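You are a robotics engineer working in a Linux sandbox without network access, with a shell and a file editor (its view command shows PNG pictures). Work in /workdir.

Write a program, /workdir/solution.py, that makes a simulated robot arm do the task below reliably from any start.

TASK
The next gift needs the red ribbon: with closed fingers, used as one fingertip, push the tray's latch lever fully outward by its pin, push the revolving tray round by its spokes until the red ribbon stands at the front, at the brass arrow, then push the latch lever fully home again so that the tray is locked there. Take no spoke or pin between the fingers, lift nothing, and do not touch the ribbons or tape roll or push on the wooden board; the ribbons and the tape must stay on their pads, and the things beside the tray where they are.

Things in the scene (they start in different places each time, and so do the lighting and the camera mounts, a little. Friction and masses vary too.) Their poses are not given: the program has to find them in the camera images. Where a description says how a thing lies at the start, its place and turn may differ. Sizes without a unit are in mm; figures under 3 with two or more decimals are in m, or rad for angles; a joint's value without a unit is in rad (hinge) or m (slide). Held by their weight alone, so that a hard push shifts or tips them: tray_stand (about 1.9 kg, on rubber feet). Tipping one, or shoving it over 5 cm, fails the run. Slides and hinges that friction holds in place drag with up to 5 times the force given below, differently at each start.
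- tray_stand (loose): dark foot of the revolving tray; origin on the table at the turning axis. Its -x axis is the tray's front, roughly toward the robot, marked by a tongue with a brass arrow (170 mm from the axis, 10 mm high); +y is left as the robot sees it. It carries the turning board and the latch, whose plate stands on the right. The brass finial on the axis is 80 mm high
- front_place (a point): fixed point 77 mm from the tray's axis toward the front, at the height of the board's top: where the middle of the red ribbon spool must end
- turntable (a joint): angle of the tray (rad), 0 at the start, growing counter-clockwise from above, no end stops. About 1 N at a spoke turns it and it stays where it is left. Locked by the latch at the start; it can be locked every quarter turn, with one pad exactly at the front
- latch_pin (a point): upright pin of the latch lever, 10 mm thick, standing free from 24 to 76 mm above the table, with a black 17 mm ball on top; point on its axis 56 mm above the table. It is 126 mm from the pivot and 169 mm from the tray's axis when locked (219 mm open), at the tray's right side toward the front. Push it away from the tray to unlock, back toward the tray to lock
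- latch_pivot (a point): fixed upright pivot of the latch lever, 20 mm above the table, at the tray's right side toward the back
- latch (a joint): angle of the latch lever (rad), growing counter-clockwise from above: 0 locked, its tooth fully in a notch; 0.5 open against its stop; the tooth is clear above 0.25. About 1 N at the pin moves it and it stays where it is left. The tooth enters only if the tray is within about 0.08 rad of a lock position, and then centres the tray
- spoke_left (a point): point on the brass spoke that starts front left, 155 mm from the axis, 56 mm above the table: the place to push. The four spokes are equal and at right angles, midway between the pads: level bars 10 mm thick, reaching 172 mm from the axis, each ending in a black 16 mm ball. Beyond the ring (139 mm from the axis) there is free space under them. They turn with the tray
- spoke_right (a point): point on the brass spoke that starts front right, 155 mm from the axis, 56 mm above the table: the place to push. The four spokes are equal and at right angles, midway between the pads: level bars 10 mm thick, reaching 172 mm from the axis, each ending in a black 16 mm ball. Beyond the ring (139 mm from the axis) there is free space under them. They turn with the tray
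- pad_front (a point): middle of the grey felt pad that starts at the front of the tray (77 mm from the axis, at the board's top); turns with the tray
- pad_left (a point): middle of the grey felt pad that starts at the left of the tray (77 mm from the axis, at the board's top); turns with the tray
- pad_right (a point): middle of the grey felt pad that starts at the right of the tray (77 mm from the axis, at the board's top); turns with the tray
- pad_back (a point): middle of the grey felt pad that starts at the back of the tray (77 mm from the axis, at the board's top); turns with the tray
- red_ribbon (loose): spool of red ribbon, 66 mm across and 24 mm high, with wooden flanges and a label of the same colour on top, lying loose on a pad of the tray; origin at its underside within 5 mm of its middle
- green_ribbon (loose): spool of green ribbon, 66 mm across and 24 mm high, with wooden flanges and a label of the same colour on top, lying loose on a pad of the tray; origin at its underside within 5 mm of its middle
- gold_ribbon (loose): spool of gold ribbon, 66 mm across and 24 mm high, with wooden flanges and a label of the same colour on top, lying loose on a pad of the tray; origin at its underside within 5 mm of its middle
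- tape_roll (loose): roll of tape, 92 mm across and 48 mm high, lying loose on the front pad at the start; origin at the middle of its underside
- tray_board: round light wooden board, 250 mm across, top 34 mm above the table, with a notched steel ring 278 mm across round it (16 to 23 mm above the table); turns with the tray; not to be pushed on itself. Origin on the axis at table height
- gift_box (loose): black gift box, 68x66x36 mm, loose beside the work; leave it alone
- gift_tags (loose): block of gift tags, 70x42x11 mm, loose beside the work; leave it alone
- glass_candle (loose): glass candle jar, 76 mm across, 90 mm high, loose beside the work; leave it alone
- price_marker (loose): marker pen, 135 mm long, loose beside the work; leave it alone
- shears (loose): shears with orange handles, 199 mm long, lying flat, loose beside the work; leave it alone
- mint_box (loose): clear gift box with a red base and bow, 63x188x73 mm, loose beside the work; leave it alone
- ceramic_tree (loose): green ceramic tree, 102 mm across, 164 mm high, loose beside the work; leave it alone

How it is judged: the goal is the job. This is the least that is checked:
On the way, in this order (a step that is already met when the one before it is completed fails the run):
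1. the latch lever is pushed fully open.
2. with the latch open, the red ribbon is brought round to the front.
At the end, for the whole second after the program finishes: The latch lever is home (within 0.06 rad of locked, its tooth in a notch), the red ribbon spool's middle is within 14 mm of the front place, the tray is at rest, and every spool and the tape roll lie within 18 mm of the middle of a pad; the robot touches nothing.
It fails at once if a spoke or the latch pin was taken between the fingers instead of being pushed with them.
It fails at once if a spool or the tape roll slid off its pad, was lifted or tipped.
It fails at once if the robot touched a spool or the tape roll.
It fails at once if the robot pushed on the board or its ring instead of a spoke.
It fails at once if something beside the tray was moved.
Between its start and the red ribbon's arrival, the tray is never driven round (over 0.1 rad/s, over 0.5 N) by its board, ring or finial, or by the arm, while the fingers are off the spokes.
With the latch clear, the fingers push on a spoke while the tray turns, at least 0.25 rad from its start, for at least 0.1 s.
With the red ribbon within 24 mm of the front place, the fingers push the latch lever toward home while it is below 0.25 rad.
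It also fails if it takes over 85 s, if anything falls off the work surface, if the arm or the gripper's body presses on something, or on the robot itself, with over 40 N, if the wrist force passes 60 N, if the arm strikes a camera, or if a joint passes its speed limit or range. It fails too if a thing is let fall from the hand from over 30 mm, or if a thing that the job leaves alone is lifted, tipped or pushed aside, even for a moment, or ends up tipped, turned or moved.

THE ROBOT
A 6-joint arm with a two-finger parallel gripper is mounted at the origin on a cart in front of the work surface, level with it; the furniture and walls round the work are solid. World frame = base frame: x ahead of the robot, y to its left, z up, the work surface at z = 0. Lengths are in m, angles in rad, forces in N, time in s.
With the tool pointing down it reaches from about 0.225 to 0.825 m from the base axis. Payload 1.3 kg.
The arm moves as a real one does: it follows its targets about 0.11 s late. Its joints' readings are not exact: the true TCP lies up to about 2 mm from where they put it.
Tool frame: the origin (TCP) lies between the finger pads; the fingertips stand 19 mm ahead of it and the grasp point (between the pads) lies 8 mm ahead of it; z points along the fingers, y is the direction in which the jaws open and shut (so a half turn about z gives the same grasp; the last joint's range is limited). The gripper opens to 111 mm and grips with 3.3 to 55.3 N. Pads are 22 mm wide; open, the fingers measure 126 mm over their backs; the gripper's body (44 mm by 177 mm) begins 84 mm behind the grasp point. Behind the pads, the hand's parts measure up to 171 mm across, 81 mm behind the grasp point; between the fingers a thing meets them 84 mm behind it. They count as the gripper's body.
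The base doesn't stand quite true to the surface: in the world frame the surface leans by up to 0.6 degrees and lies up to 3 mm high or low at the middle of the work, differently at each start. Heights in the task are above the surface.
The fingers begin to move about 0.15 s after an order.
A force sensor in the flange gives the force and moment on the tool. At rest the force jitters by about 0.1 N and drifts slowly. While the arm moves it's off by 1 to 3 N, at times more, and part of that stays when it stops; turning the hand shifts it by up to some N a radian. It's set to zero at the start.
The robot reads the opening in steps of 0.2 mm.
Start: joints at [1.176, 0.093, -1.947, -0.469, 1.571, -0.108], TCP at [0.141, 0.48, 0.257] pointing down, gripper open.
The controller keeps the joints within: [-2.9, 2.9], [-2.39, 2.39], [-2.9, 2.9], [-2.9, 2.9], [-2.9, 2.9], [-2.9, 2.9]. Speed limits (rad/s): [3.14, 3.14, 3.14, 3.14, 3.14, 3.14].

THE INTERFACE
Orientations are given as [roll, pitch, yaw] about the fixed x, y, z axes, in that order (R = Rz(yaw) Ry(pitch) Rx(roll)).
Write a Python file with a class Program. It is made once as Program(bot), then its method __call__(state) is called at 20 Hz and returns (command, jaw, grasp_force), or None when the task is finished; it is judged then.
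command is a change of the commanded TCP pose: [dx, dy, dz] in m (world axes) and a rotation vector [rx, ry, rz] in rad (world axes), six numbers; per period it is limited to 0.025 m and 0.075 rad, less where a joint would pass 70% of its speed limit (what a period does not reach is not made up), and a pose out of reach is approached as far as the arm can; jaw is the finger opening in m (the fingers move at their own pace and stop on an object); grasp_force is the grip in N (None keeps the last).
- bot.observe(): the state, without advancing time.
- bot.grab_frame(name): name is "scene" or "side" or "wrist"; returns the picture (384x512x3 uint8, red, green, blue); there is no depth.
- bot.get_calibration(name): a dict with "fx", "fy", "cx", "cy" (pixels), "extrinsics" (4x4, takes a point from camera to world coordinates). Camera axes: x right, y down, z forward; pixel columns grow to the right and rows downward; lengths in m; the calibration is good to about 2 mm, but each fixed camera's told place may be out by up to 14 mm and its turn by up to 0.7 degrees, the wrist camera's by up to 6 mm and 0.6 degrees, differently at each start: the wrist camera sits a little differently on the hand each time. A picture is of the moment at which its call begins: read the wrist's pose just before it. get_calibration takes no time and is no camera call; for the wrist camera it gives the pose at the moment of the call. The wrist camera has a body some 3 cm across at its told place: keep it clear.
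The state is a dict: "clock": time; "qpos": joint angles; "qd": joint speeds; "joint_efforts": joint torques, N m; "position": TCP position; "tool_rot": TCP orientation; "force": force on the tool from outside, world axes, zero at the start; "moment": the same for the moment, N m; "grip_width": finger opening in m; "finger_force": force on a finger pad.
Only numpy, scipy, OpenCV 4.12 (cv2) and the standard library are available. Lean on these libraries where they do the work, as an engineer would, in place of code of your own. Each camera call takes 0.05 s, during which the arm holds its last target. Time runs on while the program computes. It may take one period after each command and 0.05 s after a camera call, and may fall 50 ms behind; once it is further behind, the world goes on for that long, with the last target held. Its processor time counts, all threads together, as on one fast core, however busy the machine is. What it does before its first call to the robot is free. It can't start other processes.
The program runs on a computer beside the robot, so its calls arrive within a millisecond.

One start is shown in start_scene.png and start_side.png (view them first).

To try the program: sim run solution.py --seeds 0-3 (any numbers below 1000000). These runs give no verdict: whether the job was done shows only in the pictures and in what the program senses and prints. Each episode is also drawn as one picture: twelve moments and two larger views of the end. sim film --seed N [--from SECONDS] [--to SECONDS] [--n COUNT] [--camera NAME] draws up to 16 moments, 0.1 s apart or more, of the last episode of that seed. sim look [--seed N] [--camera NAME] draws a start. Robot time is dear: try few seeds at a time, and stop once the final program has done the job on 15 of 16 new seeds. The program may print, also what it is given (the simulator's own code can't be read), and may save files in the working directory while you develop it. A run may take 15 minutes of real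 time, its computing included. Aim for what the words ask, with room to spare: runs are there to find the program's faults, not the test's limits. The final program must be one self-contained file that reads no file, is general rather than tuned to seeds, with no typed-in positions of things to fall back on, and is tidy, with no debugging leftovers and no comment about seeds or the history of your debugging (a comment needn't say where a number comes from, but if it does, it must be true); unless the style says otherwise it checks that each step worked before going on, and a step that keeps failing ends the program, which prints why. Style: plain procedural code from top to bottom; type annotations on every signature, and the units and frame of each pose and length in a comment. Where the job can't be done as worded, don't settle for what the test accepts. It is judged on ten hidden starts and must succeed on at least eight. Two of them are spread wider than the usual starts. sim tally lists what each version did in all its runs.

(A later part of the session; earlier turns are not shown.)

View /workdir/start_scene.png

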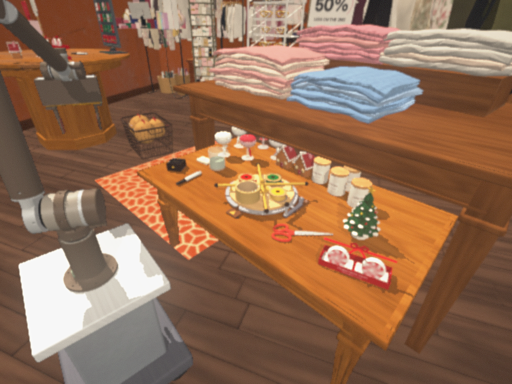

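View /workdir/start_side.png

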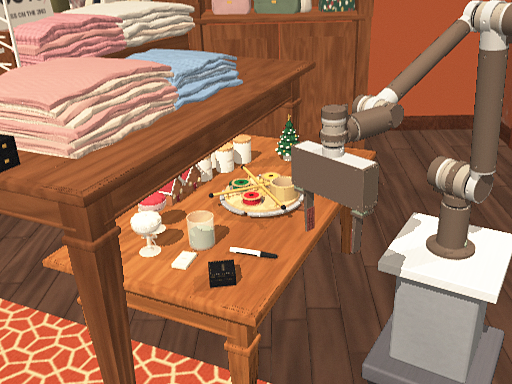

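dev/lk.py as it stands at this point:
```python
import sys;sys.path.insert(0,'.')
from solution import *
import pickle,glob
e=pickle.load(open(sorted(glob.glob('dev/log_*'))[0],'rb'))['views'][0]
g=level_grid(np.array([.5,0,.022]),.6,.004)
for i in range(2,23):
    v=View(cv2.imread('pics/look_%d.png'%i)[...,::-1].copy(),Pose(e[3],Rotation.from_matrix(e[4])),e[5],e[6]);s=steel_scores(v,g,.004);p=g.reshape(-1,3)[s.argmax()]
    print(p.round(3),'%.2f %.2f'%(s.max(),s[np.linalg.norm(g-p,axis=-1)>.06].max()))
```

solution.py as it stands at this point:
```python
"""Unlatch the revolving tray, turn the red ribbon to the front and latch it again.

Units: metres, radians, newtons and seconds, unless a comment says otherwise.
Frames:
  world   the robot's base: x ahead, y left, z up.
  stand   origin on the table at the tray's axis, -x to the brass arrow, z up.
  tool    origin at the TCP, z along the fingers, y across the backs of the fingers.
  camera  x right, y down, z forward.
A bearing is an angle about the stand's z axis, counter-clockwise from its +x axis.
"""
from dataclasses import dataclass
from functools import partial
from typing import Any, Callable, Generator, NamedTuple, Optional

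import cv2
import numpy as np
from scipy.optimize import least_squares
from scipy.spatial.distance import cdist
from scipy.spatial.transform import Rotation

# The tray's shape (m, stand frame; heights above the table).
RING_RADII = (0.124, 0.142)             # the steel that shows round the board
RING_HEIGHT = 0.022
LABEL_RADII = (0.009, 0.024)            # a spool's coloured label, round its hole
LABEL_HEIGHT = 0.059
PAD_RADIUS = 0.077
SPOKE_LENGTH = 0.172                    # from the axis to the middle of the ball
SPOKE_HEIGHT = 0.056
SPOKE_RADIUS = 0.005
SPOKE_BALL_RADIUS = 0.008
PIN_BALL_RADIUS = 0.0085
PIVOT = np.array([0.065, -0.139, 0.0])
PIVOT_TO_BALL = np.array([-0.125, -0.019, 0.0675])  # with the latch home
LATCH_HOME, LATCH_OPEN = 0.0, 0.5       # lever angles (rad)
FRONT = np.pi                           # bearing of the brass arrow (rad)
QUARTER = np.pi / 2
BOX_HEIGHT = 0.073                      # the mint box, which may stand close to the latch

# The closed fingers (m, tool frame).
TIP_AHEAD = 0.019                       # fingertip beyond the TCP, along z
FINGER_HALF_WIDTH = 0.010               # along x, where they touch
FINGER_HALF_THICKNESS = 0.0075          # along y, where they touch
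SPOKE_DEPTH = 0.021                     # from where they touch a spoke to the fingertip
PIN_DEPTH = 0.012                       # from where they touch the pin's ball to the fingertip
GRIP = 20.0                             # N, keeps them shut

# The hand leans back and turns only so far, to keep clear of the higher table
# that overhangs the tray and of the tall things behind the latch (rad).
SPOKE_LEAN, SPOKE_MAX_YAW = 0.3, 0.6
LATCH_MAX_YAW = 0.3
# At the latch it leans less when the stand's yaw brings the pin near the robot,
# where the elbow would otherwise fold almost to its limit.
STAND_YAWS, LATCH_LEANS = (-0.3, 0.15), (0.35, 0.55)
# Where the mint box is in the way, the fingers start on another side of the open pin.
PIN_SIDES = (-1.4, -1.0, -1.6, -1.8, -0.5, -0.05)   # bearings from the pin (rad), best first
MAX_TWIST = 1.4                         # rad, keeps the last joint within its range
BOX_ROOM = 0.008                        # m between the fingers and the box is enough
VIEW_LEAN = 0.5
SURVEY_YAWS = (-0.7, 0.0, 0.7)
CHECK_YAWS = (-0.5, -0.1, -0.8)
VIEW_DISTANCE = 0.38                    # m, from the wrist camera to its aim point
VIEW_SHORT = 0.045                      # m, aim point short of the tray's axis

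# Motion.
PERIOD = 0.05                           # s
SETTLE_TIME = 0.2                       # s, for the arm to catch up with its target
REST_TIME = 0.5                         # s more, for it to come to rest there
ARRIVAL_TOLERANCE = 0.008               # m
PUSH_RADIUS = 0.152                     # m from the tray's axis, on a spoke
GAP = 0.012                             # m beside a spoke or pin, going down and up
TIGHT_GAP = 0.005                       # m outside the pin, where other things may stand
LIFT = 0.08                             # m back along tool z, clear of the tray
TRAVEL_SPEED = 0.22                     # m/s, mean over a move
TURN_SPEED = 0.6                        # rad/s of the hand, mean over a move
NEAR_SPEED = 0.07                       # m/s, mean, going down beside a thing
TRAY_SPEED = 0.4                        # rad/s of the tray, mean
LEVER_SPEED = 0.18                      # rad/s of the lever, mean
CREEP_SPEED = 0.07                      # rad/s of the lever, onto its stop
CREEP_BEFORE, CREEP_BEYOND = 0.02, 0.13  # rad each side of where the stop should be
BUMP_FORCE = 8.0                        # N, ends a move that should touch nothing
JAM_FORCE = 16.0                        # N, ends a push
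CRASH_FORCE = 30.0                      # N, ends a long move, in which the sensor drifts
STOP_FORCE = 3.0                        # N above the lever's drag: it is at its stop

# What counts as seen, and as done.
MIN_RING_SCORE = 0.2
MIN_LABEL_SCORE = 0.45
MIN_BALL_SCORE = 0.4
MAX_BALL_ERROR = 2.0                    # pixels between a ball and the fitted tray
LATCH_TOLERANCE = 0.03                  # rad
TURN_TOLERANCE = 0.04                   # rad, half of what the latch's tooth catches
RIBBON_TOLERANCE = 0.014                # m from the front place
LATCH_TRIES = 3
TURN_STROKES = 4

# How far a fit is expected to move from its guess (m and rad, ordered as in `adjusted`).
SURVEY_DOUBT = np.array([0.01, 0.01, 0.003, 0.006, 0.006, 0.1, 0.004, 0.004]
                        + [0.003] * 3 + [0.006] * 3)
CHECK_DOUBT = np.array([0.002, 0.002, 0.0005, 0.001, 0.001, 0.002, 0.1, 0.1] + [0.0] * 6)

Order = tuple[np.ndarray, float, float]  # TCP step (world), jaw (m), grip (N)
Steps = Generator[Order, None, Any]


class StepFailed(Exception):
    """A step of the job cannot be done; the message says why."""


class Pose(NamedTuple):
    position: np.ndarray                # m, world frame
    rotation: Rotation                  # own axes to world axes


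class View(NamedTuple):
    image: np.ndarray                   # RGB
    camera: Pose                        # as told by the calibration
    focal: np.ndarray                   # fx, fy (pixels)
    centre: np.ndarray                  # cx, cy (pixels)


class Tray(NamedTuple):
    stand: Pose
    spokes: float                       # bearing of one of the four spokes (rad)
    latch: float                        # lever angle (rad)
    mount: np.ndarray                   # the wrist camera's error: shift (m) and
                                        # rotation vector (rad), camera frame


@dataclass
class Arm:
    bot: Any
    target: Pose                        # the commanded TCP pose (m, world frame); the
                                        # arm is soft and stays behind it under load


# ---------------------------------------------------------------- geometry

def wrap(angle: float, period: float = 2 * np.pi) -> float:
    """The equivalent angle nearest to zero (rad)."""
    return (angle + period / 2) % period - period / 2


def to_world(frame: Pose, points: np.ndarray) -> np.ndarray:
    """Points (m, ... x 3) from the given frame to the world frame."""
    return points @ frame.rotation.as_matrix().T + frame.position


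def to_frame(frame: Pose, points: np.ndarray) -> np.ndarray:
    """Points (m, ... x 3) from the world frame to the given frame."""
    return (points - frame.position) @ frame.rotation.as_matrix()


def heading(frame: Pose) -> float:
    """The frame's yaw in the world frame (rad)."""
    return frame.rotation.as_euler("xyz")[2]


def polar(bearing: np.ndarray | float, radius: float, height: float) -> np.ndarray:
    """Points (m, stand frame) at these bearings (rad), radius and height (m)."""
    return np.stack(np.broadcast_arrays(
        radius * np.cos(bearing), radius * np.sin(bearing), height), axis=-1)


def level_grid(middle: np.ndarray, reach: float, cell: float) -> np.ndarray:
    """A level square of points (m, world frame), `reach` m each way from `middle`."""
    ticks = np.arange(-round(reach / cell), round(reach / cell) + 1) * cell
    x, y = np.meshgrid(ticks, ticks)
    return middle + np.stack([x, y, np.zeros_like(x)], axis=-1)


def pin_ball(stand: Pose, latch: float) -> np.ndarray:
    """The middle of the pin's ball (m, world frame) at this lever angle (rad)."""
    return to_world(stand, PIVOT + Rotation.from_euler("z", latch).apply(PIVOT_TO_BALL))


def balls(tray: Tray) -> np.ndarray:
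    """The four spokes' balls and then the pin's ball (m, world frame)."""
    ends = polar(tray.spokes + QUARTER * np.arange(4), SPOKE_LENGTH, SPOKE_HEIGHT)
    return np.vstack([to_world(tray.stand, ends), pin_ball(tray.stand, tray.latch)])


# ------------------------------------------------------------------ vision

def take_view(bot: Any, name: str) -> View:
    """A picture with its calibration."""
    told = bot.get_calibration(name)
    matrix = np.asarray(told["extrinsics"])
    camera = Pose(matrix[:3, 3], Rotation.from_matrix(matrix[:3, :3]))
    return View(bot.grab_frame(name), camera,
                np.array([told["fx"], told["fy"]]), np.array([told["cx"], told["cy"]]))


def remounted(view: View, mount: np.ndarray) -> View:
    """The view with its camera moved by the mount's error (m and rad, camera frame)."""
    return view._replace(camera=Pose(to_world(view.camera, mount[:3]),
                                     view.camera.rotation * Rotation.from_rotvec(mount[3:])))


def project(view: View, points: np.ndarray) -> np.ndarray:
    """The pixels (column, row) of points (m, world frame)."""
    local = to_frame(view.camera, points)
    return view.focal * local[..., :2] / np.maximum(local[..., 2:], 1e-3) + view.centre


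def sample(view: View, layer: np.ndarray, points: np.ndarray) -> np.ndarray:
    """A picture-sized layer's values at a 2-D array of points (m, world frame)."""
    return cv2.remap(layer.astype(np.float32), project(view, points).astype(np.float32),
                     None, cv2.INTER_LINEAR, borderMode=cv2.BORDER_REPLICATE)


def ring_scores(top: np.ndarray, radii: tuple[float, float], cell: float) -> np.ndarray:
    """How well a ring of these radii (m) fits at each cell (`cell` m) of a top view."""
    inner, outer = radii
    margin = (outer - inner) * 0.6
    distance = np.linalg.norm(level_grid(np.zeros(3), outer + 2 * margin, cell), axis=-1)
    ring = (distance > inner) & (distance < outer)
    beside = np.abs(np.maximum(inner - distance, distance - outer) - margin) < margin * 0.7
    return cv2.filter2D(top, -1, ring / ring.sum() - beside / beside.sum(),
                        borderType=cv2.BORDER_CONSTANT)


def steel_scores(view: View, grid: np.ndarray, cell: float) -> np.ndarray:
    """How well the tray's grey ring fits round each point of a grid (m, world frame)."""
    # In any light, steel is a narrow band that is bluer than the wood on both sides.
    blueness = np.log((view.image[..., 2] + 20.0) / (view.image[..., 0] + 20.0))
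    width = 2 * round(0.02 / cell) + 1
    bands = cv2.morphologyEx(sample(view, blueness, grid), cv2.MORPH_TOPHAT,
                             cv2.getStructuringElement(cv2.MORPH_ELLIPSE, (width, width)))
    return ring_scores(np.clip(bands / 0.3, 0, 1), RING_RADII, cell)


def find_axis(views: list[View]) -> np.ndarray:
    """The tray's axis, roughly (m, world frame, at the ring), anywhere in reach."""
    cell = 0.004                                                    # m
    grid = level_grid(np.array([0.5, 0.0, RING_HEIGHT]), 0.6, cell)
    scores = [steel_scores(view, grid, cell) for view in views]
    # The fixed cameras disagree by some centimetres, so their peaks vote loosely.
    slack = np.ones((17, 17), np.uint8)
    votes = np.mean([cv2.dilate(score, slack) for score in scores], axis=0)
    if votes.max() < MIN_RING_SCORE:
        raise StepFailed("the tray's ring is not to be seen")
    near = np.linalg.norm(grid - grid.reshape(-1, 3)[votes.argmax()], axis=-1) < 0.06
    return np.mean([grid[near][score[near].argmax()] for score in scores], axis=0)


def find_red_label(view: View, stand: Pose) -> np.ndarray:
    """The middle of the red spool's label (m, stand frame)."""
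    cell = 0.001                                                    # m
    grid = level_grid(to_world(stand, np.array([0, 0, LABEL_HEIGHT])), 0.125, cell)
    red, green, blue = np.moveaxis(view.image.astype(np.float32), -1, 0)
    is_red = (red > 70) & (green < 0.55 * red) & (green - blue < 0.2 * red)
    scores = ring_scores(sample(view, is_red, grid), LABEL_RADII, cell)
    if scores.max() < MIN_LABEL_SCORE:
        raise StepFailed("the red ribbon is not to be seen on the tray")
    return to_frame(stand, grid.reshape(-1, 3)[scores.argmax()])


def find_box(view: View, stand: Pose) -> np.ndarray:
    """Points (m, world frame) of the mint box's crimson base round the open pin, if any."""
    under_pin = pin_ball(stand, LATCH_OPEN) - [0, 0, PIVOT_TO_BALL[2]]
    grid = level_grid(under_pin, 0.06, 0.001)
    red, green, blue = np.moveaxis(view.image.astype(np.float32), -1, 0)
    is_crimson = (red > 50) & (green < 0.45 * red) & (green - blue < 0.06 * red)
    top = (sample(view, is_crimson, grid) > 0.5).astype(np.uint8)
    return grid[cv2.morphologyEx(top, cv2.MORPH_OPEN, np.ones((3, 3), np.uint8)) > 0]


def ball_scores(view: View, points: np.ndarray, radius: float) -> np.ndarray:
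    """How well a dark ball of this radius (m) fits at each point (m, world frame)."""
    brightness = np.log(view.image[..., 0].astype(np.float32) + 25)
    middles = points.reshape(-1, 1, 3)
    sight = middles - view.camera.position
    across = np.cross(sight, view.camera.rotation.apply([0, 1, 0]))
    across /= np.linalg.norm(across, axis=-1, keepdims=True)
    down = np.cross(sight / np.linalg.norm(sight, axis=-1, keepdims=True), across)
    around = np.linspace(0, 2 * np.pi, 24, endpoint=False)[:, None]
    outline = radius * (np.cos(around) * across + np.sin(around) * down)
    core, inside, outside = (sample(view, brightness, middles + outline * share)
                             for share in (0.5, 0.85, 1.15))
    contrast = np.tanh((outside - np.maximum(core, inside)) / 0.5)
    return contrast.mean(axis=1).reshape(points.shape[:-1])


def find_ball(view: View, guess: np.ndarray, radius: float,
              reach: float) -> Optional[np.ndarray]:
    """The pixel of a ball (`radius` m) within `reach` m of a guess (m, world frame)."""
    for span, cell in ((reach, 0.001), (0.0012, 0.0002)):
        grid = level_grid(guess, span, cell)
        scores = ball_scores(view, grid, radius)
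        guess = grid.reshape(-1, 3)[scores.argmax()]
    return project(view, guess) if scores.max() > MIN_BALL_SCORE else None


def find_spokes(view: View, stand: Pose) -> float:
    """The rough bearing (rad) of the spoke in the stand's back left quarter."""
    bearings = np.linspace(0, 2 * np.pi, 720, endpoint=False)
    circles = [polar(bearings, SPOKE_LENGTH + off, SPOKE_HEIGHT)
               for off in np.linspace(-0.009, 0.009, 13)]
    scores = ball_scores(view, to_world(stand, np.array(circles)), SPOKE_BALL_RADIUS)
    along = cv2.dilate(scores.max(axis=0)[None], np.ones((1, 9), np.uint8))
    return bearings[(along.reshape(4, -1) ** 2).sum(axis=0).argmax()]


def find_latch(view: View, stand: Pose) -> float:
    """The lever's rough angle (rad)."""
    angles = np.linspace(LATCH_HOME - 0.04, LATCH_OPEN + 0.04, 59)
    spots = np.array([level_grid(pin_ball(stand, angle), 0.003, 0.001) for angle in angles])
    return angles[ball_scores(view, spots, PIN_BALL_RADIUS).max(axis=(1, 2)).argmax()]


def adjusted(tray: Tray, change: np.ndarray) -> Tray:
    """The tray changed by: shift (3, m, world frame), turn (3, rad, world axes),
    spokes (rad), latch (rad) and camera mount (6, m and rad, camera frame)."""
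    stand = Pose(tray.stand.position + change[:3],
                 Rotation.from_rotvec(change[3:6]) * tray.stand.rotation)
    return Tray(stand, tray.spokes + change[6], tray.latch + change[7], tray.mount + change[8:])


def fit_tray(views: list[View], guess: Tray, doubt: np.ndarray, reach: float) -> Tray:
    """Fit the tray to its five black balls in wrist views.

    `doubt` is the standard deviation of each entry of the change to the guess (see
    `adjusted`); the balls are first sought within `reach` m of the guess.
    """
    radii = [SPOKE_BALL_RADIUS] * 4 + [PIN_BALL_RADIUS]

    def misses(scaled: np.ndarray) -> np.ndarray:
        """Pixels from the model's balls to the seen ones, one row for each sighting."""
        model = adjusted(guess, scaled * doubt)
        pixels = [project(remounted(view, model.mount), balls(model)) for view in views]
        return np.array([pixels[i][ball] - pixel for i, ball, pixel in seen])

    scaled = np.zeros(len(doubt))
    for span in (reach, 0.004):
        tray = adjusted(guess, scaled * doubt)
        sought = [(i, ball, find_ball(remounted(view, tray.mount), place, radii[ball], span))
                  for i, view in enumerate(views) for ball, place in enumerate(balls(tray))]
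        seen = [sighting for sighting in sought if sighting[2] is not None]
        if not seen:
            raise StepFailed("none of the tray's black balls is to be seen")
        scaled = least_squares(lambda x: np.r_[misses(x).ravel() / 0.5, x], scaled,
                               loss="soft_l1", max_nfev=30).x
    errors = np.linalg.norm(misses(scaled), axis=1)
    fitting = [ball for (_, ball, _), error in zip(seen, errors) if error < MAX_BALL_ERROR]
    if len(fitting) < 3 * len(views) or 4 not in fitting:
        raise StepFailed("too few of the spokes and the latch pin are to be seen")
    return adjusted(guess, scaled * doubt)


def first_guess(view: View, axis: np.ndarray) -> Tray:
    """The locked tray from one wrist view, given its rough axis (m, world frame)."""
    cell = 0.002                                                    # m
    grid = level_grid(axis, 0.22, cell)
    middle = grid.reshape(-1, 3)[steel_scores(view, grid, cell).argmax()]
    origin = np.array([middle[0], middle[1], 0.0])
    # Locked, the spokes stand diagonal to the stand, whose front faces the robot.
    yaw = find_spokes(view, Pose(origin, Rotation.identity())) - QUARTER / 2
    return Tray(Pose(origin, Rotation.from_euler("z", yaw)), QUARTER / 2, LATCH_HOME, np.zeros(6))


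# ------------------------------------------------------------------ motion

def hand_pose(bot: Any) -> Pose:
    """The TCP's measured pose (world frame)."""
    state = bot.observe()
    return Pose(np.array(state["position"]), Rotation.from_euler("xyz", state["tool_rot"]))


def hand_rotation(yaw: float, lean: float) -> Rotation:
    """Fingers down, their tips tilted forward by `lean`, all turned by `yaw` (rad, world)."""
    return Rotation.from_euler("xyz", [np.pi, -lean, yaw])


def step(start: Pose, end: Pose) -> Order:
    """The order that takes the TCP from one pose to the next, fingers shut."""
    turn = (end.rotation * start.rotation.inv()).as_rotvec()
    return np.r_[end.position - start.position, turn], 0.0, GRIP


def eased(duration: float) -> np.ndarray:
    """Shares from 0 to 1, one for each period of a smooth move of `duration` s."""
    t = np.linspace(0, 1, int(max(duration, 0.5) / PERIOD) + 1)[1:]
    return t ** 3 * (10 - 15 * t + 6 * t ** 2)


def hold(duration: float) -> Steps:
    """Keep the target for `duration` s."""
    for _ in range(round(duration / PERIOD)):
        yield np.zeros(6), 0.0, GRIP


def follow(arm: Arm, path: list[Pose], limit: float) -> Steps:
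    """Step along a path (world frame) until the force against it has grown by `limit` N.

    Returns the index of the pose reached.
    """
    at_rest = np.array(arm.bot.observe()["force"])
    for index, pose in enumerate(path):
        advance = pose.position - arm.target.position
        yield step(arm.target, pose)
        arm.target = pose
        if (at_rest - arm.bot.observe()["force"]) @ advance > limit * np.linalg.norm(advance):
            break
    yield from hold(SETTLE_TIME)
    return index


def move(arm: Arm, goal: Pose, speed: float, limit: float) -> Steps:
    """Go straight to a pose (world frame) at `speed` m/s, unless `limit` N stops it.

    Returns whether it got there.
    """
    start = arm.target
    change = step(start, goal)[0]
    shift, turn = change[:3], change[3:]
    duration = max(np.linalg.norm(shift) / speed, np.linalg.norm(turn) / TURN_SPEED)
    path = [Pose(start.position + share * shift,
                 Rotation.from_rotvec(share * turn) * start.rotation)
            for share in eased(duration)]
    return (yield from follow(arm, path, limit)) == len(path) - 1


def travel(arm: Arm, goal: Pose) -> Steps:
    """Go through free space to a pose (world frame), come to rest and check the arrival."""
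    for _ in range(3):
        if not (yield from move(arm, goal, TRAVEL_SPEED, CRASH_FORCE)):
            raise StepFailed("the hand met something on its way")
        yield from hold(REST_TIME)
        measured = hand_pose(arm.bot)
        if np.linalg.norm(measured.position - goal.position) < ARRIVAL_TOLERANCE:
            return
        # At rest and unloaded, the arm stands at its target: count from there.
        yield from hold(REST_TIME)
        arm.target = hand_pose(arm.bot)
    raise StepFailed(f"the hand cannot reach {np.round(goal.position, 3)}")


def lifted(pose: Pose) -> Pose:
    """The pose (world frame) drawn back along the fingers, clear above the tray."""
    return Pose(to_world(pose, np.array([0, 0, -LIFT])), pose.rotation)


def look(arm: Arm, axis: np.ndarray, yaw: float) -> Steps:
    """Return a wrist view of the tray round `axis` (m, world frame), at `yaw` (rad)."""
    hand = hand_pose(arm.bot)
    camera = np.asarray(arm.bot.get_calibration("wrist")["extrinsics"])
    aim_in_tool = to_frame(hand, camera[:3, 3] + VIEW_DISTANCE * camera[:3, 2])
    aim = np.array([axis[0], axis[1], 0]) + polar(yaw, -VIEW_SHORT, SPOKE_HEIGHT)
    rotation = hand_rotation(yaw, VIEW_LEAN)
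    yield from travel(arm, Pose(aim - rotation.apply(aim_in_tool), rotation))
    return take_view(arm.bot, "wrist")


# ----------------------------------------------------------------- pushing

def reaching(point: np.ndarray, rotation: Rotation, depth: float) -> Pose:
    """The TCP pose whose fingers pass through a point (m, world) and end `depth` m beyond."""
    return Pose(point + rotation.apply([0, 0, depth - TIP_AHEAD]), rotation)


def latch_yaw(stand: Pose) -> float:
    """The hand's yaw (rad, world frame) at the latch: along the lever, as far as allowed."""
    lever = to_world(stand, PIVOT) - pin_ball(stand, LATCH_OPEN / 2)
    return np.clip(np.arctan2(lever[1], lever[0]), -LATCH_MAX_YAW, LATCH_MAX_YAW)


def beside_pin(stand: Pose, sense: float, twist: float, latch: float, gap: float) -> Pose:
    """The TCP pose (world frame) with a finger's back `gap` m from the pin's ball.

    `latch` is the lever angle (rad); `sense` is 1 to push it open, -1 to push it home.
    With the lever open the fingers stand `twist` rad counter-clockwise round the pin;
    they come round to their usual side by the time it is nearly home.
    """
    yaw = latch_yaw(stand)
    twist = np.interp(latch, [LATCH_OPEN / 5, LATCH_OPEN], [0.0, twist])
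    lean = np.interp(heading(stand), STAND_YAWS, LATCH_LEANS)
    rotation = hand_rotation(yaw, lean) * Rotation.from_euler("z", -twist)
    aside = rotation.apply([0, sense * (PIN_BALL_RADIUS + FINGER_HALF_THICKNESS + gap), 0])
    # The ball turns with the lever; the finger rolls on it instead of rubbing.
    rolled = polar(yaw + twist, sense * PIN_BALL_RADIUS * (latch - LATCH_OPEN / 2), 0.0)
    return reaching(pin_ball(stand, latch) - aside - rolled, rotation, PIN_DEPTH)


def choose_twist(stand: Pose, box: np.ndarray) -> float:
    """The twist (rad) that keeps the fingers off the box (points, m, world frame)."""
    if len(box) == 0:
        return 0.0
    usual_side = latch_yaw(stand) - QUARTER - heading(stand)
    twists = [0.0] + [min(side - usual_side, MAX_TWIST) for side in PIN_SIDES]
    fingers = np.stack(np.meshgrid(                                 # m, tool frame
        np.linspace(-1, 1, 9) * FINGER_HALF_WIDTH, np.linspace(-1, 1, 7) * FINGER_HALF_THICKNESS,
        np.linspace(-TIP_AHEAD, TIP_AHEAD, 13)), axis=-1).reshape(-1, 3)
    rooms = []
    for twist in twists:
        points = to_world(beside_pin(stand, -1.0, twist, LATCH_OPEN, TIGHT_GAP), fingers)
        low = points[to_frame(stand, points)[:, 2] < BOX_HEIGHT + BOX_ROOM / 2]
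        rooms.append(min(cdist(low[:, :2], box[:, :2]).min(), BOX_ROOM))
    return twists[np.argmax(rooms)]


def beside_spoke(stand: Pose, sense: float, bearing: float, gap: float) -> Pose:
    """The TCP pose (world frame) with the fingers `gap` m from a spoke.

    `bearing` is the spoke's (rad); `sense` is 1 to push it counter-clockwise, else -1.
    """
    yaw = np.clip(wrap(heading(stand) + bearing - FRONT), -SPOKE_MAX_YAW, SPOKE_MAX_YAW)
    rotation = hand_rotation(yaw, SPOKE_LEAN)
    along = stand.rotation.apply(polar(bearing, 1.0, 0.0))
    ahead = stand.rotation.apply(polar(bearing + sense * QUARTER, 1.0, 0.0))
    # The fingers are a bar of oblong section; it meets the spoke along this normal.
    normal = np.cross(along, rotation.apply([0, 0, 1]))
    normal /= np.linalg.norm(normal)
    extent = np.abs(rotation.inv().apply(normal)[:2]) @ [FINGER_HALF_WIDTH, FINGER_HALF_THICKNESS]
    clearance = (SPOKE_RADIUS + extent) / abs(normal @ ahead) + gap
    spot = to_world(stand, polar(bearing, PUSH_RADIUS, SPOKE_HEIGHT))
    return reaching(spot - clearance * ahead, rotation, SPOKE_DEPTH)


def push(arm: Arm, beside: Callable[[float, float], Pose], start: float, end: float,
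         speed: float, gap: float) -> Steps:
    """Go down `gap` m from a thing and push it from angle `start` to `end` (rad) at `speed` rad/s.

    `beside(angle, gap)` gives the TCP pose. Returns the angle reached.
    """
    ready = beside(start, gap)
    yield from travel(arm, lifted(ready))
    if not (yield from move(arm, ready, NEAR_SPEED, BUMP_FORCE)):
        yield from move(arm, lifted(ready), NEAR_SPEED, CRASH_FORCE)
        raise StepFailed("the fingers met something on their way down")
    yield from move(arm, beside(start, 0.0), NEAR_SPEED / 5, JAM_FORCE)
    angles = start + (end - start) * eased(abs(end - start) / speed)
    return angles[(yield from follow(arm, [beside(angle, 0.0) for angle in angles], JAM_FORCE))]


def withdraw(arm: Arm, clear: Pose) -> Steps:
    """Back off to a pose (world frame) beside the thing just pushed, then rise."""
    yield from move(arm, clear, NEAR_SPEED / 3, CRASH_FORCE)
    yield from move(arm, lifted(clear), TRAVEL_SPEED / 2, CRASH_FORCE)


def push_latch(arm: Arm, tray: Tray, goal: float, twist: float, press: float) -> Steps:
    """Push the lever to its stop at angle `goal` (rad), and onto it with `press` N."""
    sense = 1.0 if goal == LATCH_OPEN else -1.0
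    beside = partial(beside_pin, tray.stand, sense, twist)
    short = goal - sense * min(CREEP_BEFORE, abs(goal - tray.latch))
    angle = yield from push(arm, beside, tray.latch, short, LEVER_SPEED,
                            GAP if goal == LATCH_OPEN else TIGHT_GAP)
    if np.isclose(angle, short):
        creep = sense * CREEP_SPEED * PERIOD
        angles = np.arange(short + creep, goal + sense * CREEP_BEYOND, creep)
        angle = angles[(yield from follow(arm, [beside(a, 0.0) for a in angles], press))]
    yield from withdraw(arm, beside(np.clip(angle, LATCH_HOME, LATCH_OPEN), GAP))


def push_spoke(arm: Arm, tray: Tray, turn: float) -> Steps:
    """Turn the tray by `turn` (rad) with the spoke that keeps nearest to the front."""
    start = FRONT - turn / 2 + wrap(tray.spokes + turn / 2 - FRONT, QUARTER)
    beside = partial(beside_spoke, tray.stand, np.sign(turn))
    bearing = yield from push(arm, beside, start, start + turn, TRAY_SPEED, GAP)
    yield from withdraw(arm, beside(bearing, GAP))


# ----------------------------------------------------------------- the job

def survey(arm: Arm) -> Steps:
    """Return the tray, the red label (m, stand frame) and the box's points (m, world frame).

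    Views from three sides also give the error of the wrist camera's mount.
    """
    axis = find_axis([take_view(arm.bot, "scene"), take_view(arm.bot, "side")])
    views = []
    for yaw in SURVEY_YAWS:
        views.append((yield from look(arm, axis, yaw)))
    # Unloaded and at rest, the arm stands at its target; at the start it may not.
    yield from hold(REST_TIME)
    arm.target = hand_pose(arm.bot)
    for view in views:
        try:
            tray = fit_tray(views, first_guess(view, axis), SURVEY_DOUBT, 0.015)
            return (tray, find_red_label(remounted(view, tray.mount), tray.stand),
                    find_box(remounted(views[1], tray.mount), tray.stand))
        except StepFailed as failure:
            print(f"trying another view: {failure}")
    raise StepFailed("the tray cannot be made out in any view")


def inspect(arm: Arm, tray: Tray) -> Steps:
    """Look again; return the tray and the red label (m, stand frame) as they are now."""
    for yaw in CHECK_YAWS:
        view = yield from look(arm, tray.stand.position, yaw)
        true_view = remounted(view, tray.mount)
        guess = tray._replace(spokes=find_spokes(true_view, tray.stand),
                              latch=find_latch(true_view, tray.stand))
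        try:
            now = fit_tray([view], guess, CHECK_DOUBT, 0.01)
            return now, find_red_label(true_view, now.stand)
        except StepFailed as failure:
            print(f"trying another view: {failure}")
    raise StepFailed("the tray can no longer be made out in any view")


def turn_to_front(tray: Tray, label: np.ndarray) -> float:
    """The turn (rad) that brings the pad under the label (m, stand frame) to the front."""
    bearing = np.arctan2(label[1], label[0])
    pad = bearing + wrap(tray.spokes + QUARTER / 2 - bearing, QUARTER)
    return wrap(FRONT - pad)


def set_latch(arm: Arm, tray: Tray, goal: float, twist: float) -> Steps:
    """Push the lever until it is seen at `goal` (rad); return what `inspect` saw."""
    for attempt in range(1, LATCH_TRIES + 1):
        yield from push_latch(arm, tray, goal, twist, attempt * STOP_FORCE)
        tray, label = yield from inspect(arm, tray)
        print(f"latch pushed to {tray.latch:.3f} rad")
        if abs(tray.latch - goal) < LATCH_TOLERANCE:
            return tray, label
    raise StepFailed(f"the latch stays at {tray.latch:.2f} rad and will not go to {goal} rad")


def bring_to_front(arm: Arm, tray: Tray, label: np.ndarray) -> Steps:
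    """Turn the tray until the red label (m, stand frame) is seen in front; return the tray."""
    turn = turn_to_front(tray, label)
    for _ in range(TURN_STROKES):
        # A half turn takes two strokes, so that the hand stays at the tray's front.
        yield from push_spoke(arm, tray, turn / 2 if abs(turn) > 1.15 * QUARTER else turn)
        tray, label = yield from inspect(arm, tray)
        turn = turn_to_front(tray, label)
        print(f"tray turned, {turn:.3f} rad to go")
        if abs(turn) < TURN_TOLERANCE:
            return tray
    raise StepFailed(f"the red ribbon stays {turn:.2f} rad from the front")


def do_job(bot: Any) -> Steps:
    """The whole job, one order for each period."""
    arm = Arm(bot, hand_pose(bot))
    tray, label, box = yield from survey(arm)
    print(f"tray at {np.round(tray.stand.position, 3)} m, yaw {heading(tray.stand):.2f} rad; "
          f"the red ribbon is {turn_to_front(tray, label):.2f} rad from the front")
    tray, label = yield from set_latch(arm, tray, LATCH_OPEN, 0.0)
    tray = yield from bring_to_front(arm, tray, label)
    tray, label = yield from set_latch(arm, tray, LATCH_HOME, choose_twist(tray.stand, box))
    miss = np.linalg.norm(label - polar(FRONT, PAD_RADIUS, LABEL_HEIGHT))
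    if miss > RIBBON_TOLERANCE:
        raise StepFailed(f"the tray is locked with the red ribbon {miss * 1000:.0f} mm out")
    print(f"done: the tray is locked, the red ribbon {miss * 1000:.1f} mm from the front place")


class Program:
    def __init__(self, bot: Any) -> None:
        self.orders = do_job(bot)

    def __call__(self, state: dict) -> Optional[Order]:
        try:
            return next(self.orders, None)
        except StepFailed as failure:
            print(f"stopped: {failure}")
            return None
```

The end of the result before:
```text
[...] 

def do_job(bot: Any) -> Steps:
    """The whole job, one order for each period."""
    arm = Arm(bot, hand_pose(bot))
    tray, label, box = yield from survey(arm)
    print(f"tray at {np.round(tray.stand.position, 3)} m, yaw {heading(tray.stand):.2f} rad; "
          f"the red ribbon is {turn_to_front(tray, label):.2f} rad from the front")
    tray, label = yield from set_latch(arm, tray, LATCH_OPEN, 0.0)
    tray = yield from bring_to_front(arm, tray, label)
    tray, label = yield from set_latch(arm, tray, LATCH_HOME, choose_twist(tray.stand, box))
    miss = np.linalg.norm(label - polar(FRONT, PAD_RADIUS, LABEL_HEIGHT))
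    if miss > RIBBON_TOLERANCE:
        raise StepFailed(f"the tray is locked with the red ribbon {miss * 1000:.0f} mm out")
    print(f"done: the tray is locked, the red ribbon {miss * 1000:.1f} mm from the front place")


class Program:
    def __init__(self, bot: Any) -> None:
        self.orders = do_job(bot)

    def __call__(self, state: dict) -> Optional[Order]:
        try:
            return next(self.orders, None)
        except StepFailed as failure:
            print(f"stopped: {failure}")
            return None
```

```bash
cd /workdir; python3 - <<'E'
s=open('solution.py').read()
def rep(a,b):
    global s
    assert s.count(a)==1,(s.count(a),a)
    s=s.replace(a,b)
rep('''# Where the mint box is in the way, the fingers start on another side of the open pin.
''','''
# Where the mint box is in the way, the fingers start on another side of the open pin.
BOX_HEIGHT = 0.073                      # m above the table
''')
rep("BOX_HEIGHT = 0.073                      # the mint box, which may stand close to the latch\n","")
rep("VIEW_LEAN = 0.5\n","\n# How the hand stands to look at the tray (rad, world frame).\nVIEW_LEAN = 0.5\n")
rep("CHECK_YAWS = (-0.5, -0.1, -0.8)\n","CHECK_YAWS = (-0.5, -0.1, -0.8)         # tried in turn until the tray is made out\n")
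rep('"""Points (m, stand frame) at these bearings (rad), radius and height (m)."""','"""Points (m) from angles about z (rad), a radius and a height (m), in the same frame."""')
rep("# In any light, steel is a narrow band that is bluer than the wood on both sides.","# The steel is a narrow band that is bluer than the wood on both sides of it.")
rep("    stand: Pose\n    spokes","    stand: Pose                         # the stand frame in the world frame\n    spokes")
rep("camera: Pose                        # as told by the calibration","camera: Pose                        # the camera frame in the world frame")
rep("width = 2 * round(0.02 / cell) + 1\n","width = 2 * round(0.02 / cell) + 1                              # cells\n")
rep("slack = np.ones((17, 17), np.uint8)\n","slack = np.ones((17, 17), np.uint8)                             # cells\n")
open('solution.py','w').write(s)
E
python3 dev/aug.py 1 | cut -c1-130; sim run solution.py --seeds 1000-1003;  sim run solution.py --seeds 1004-1007; sim tally | tail -2
```

```text
id     ring 0.38/0.15  FAIL too few of the spokes and the latch pin are to be seen
dark   ring 0.33/0.14 d[ 0.  0. -0.] yaw 0.180 turn -3.14 | 0.498 -3.141 | 0.497 -1.560 | 0.500 0.014 | 0.000 0.016 |[-77.   3.]
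bright ring 0.35/0.15  FAIL too few of the spokes and the latch pin are to be seen
warm   ring 0.36/0.14 d[0. 0. 0.] yaw 0.181 turn -3.14 | 0.500 -3.141 | 0.500 -1.558 | 0.497 0.014 | -0.004 0.013 |[-77.   4.]
cool   ring 0.38/0.15 d[ 0.1  0.  -0. ] yaw 0.180 turn -3.14 | 0.499 -3.141 | 0.499 -1.558 | 0.497 0.014 | -0.004 0.014 |[-77.   4
haze   ring 0.38/0.15 d[-0.   0.  -0.1] yaw 0.180 turn -3.14 | 0.502 -3.141 | 0.501 -1.560 | 0.502 0.013 | -0.000 0.014 |[-77.   4
blur   ring 0.37/0.13 d[-0.2 -0.1 -0.1] yaw 0.180 turn -3.14 | 0.499 3.141 | 0.500 -1.558 | 0.502 0.014 | -0.002 0.015 |[-77.   4.
seed 1000: ran (44.98 s, 0.42 s of it while the program computed)
  peaks (forces smoothed over 0.04 s; joint_speed as a share of its limit): {'wrist_N': 6.95, 'joint_speed': 0.66}
  printed:
    tray at [ 0.586 -0.018  0.001] m, yaw 0.04 rad; the red ribbon is 1.57 rad from the front
    latch pushed to 0.500 rad
    tray turned, 0.017 rad to go
    latch pushed to -0.005 rad
    done: the tray is locked, the red ribbon 4.6 mm from the front place
seed 1001: ran (46.6 s, 0.4 s of it while the program computed)
  peaks (forces smoothed over 0.04 s; joint_speed as a share of its limit): {'wrist_N': 9.0, 'joint_speed': 0.66}
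  printed:
    tray at [ 0.557 -0.014 -0.001] m, yaw 0.10 rad; the red ribbon is 1.57 rad from the front
    latch pushed to 0.494 rad
    tray turned, 0.014 rad to go
    latch pushed to -0.005 rad
    done: the tray is locked, the red ribbon 6.0 mm from the front place
seed 1002: ran (45.01 s, 0.41 s of it while the program computed)
  peaks (forces smoothed over 0.04 s; joint_speed as a share of its limit): {'wrist_N': 7.19, 'joint_speed': 0.68}
  printed:
    tray at [0.586 0.131 0.003] m, yaw -0.00 rad; the red ribbon is 1.57 rad from the front
    latch pushed to 0.497 rad
    tray turned, 0.021 rad to go
    latch pushed to -0.005 rad
    done: the tray is locked, the red ribbon 3.8 mm from the front place
seed 1003: ran (45.23 s, 0.38 s of it while the program computed)
  peaks (forces smoothed over 0.04 s; joint_speed as a share of its limit): {'wrist_N': 8.19, 'joint_speed': 0.64}
  printed:
    tray at [ 0.556 -0.053 -0.   ] m, yaw 0.10 rad; the red ribbon is 1.57 rad from the front
    latch pushed to 0.495 rad
    tray turned, 0.004 rad to go
    latch pushed to -0.006 rad
    done: the tray is locked, the red ribbon 6.0 mm from the front place
seed 1000 drawn, picture: /workdir/pics/film_20_1000.png
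seed 1001 drawn, picture: /workdir/pics/film_20_1001.png
seed 1002 drawn, picture: /workdir/pics/film_20_1002.png
seed 1003 drawn, picture: /workdir/pics/film_20_1003.png
4 run
seed 1004: ran (44.83 s, 0.38 s of it while the program computed)
  peaks (forces smoothed over 0.04 s; joint_speed as a share of its limit): {'wrist_N': 7.33, 'joint_speed': 0.68}
  printed:
    tray at [ 0.565 -0.062  0.002] m, yaw -0.07 rad; the red ribbon is -1.57 rad from the front
    latch pushed to 0.492 rad
    tray turned, -0.001 rad to go
    latch pushed to -0.006 rad
    done: the tray is locked, the red ribbon 5.3 mm from the front place
seed 1005: ran (58.98 s, 0.53 s of it while the program computed)
  peaks (forces smoothed over 0.04 s; joint_speed as a share of its limit): {'wrist_N': 7.98, 'joint_speed': 0.68}
  printed:
    tray at [0.558 0.102 0.003] m, yaw 0.08 rad; the red ribbon is -3.14 rad from the front
    latch pushed to 0.496 rad
    tray turned, -1.575 rad to go
    tray turned, -0.004 rad to go
    latch pushed to -0.005 rad
    done: the tray is locked, the red ribbon 4.4 mm from the front place
seed 1006: ran (47.12 s, 0.42 s of it while the program computed)
  peaks (forces smoothed over 0.04 s; joint_speed as a share of its limit): {'wrist_N': 10.92, 'joint_speed': 0.68}
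  printed:
    tray at [ 0.569 -0.023 -0.   ] m, yaw -0.03 rad; the red ribbon is -1.57 rad from the front
    latch pushed to 0.492 rad
    tray turned, -0.001 rad to go
    latch pushed to -0.008 rad
    done: the tray is locked, the red ribbon 5.0 mm from the front place
seed 1007: ran (44.97 s, 0.42 s of it while the program computed)
  peaks (forces smoothed over 0.04 s; joint_speed as a share of its limit): {'wrist_N': 6.32, 'joint_speed': 0.68}
  printed:
    tray at [0.577 0.018 0.001] m, yaw 0.04 rad; the red ribbon is -1.57 rad from the front
    latch pushed to 0.494 rad
    tray turned, -0.008 rad to go
    latch pushed to -0.006 rad
    done: the tray is locked, the red ribbon 5.8 mm from the front place
seed 1004 drawn, picture: /workdir/pics/film_24_1004.png
seed 1005 drawn, picture: /workdir/pics/film_24_1005.png
seed 1006 drawn, picture: /workdir/pics/film_24_1006.png
seed 1007 drawn, picture: /workdir/pics/film_24_1007.png
4 run
version 7, dev/logged.py: 2 runs, on seeds 25,162; peak wrist force 10 N, highest fall 0 mm, largest shift of a thing to be left alone 0 mm
version 8, solution.py as it stands: 8 runs, on seeds 1000-1007; peak wrist force 11 N, highest fall 0 mm, largest shift of a thing to be left alone 0 mm
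```

```bash
cd /workdir; cat > dev/fg.py <<'E'
import sys;sys.path.insert(0,'.')
from solution import *
import pickle,glob
np.set_printoptions(precision=1,suppress=True,linewidth=170)
rng=np.random.default_rng(0);seen=set()
for f in sorted(glob.glob('dev/log_*')):
    L=pickle.load(open(f,'rb'));x=L['fits'][0];key=tuple(x[0][:2].round(2))
    if key in seen: continue
    seen.add(key)
    V0=[View(e[2],Pose(e[3],Rotation.from_matrix(e[4])),e[5],e[6]) for e in L['views'][:5]];ax=find_axis(V0[:2])
    for noise in (0,4):
        V=[v._replace(image=np.clip(v.image+rng.normal(0,noise,v.image.shape),0,255).astype(np.uint8)) for v in V0[2:]];o=''
        for v in V:
            g=first_guess(v,ax);o+='%s %5.2f '%((g.stand.position-x[0])[:2]*1e3,heading(g.stand)-x[1])
            try: T=fit_tray(V,g,SURVEY_DOUBT,.015);o+='ok %.1f | '%(np.linalg.norm(T.stand.position-x[0])*1e3)
            except StepFailed: o+='FAIL | '
        print(f[-10:-4],noise,o)
E
python3 dev/fg.py; python3 -c "
import pickle,glob,cv2,numpy as np
L=pickle.load(open(sorted(glob.glob('dev/log_*'))[-1],'rb'));cv2.imwrite('/tmp/a.png',np.hstack([e[2][...,::-1] for e in L['views'][2:5]]))"
```

View /tmp/a.png

```text
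984270 0 [-1.6  4. ] -0.03 ok 0.0 | [-3.6  0. ] -0.03 ok 0.0 | [-1.6 -2. ]  0.01 ok 0.1 | 
984270 4 [-1.6  4. ] -0.03 ok 0.1 | [-5.6  0. ] -0.03 ok 0.1 | [-1.6 -2. ]  0.01 ok 0.1 | 
135469 0 [2.9 4. ] -0.02 ok 0.0 | [-1.1  6. ] -0.02 ok 0.0 | [-5.1  4. ] -0.02 ok 0.0 | 
135469 4 [2.9 4. ] -0.02 ok 0.1 | [-1.1  6. ] -0.02 ok 0.1 | [-5.1  4. ] -0.02 ok 0.1 | 
145108 0 [-7.3 -2.9]  0.02 ok 0.1 | [-5.3 -4.9] -0.03 ok 0.1 | [-3.3 -6.9] -0.03 ok 0.1 | 
145108 4 [-5.3 -2.9] -0.02 ok 0.1 | [-5.3 -2.9] -0.04 ok 0.1 | [-5.3 -4.9] -0.02 ok 0.1 | 
326055 0 [-8.7 -4.3] -0.01 ok 0.0 | [-8.7 -8.3] -0.01 ok 0.0 | [ -4.7 -10.3] -0.01 ok 0.0 | 
326055 4 [-8.7 -4.3] -0.01 ok 0.0 | [-10.7  -8.3] -0.00 ok 0.1 | [ -4.7 -10.3] -0.01 ok 0.1 | 
327946 0 [ 1. -1.] -0.02 ok 0.0 | [-1. -1.] -0.02 ok 0.0 | [-1. -1.] -0.03 ok 0.1 | 
327946 4 [1. 1.] -0.02 ok 0.1 | [ 1. -1.] -0.02 ok 0.1 | [-1. -1.] -0.03 ok 0.1 | 
330266 0 [0. 3.] -0.02 ok 0.0 | [-2.  3.] -0.03 ok 0.0 | [-6.  3.] -0.02 ok 0.0 | 
330266 4 [0. 3.] -0.02 ok 0.1 | [-4.  5.] -0.02 ok 0.1 | [-6.  3.] -0.02 ok 0.1 | 
058399 0 [  2.  -11.9] -0.01 ok 0.0 | [ 4.  -7.9] -0.02 ok 0.0 | [6.  2.1] -0.03 ok 0.1 | 
058399 4 [-66.  -97.9] -0.33 FAIL | [4.  0.1] -0.02 ok 0.1 | [6.  2.1] -0.03 ok 0.0 | 
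063460 0 [ 7.8 -0.8] -0.02 ok 0.0 | [7.8 5.2] -0.02 ok 0.0 | [5.8 9.2] -0.02 ok 0.0 | 
063460 4 [5.8 1.2] -0.02 ok 0.1 | [7.8 5.2] -0.02 ok 0.1 | [5.8 9.2] -0.02 ok 0.1 |
```

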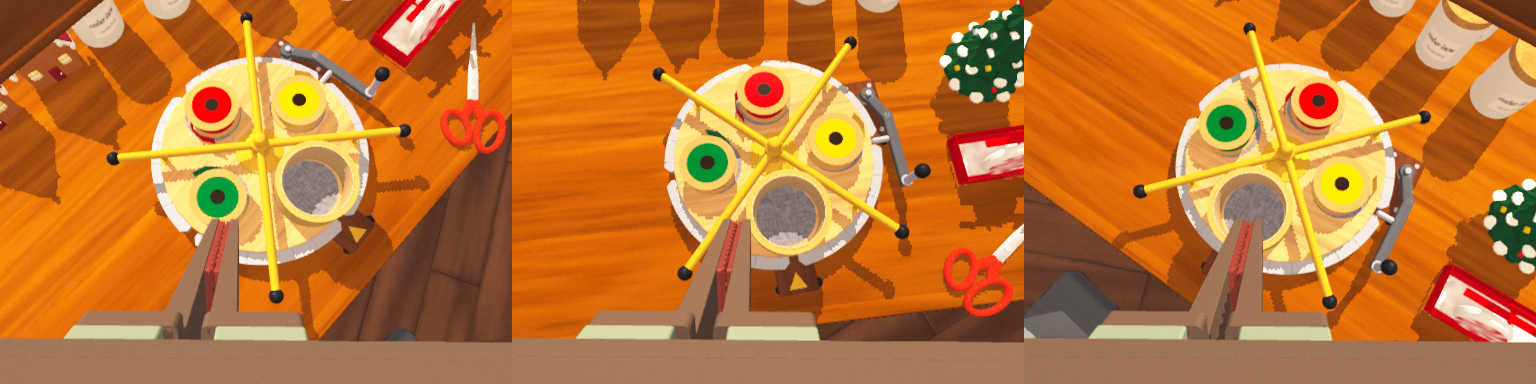

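```bash
cd /workdir; cat > dev/mg.py <<'E'
import sys;sys.path.insert(0,'.')
from solution import *
import pickle,glob
np.set_printoptions(precision=2,suppress=True,linewidth=170)
rng=np.random.default_rng(0);seen=set()
def alt(view,grid,cell,off,sig,sat):
    b=np.log((view.image[...,2]+off)/(view.image[...,0]+off));t=sample(view,b,grid)
    if sig: t=cv2.GaussianBlur(t,(0,0),sig/cell)
    w=2*round(.02/cell)+1
    return ring_scores(np.clip(cv2.morphologyEx(t,cv2.MORPH_TOPHAT,cv2.getStructuringElement(cv2.MORPH_ELLIPSE,(w,w)))/sat,0,1),RING_RADII,cell)
R={}
for f in sorted(glob.glob('dev/log_*')):
    L=pickle.load(open(f,'rb'));x=L['fits'][0];key=tuple(x[0][:2].round(2))
    if key in seen: continue
    seen.add(key)
    V0=[View(e[2],Pose(e[3],Rotation.from_matrix(e[4])),e[5],e[6]) for e in L['views'][:5]]
    for noise in (0,5):
        V=[v._replace(image=np.clip(v.image+rng.normal(0,noise,v.image.shape),0,255).astype(np.uint8)) for v in V0]
        for par in ((20.,0,.3),(60.,0,.3),(60.,.002,.3),(60.,.002,.2),(120.,.002,.2)):
            for i,v in enumerate(V):
                cell=.002 if i>1 else .004;g=level_grid(x[0]+[0,0,.022],.22 if i>1 else .5,cell);s=alt(v,g,cell,*par);d=np.linalg.norm((g-x[0])[...,:2],axis=-1);r=.016 if i>1 else .06
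                R.setdefault((par,i>1,noise),[]).append((s[d<r].max(),s[d<r].max()-s[d>r].max()))
for k in sorted(R): print(k,'peak min/mean, margin min/mean',np.array([np.min(R[k],0),np.mean(R[k],0)]).T.ravel())
E
python3 dev/mg.py
```

```text
((20.0, 0, 0.3), False, 0) peak min/mean, margin min/mean [0.26 0.39 0.07 0.21]
((20.0, 0, 0.3), False, 5) peak min/mean, margin min/mean [0.24 0.34 0.09 0.19]
((20.0, 0, 0.3), True, 0) peak min/mean, margin min/mean [0.21 0.28 0.03 0.09]
((20.0, 0, 0.3), True, 5) peak min/mean, margin min/mean [0.14 0.21 0.   0.06]
((60.0, 0, 0.3), False, 0) peak min/mean, margin min/mean [0.27 0.39 0.08 0.22]
((60.0, 0, 0.3), False, 5) peak min/mean, margin min/mean [0.26 0.36 0.08 0.2 ]
((60.0, 0, 0.3), True, 0) peak min/mean, margin min/mean [0.33 0.37 0.05 0.15]
((60.0, 0, 0.3), True, 5) peak min/mean, margin min/mean [0.26 0.32 0.04 0.13]
((60.0, 0.002, 0.2), False, 0) peak min/mean, margin min/mean [0.28 0.4  0.08 0.22]
((60.0, 0.002, 0.2), False, 5) peak min/mean, margin min/mean [0.27 0.37 0.08 0.2 ]
((60.0, 0.002, 0.2), True, 0) peak min/mean, margin min/mean [0.36 0.45 0.07 0.19]
((60.0, 0.002, 0.2), True, 5) peak min/mean, margin min/mean [0.36 0.44 0.07 0.18]
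((60.0, 0.002, 0.3), False, 0) peak min/mean, margin min/mean [0.28 0.39 0.08 0.23]
((60.0, 0.002, 0.3), False, 5) peak min/mean, margin min/mean [0.27 0.38 0.08 0.21]
((60.0, 0.002, 0.3), True, 0) peak min/mean, margin min/mean [0.39 0.46 0.08 0.2 ]
((60.0, 0.002, 0.3), True, 5) peak min/mean, margin min/mean [0.38 0.46 0.08 0.2 ]
((120.0, 0.002, 0.2), False, 0) peak min/mean, margin min/mean [0.28 0.4  0.08 0.22]
((120.0, 0.002, 0.2), False, 5) peak min/mean, margin min/mean [0.27 0.38 0.08 0.21]
((120.0, 0.002, 0.2), True, 0) peak min/mean, margin min/mean [0.41 0.48 0.08 0.21]
((120.0, 0.002, 0.2), True, 5) peak min/mean, margin min/mean [0.41 0.48 0.08 0.21]
```

```bash
cd /workdir; python3 - <<'E'
s=open('solution.py').read()
def rep(a,b):
    global s
    assert s.count(a)==1,(s.count(a),a)
    s=s.replace(a,b)
rep("(view.image[..., 2] + 20.0) / (view.image[..., 0] + 20.0))\n","(view.image[..., 2] + 60.0) / (view.image[..., 0] + 60.0))\n    top = cv2.GaussianBlur(sample(view, blueness, grid), (0, 0), 0.002 / cell)\n")
rep("cv2.morphologyEx(sample(view, blueness, grid), cv2.MORPH_TOPHAT,","cv2.morphologyEx(top, cv2.MORPH_TOPHAT,")
rep("    middle = grid.reshape(-1, 3)[steel_scores(view, grid, cell).argmax()]\n","    near = np.linalg.norm(grid - axis, axis=-1) < AXIS_DOUBT\n    middle = grid[near][steel_scores(view, grid, cell)[near].argmax()]\n")
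rep("axis=-1) < 0.06\n","axis=-1) < AXIS_DOUBT\n")
rep("MIN_RING_SCORE = 0.2\n","AXIS_DOUBT = 0.06                       # m, how far out a fixed camera may put the tray\nMIN_RING_SCORE = 0.2\n")
open('solution.py','w').write(s)
E
python3 dev/fg.py | grep -c FAIL; python3 dev/aug.py 11 2>&1 | awk '{n++} /FAIL/{f++; print} END{print n, "cases", f+0, "failed"}'; python3 dev/lk.py | awk '{print $(NF-1),$NF}' | sort | head -3
```

```text
0
77 cases 0 failed
0.31 0.17
0.31 0.17
0.34 0.18
```

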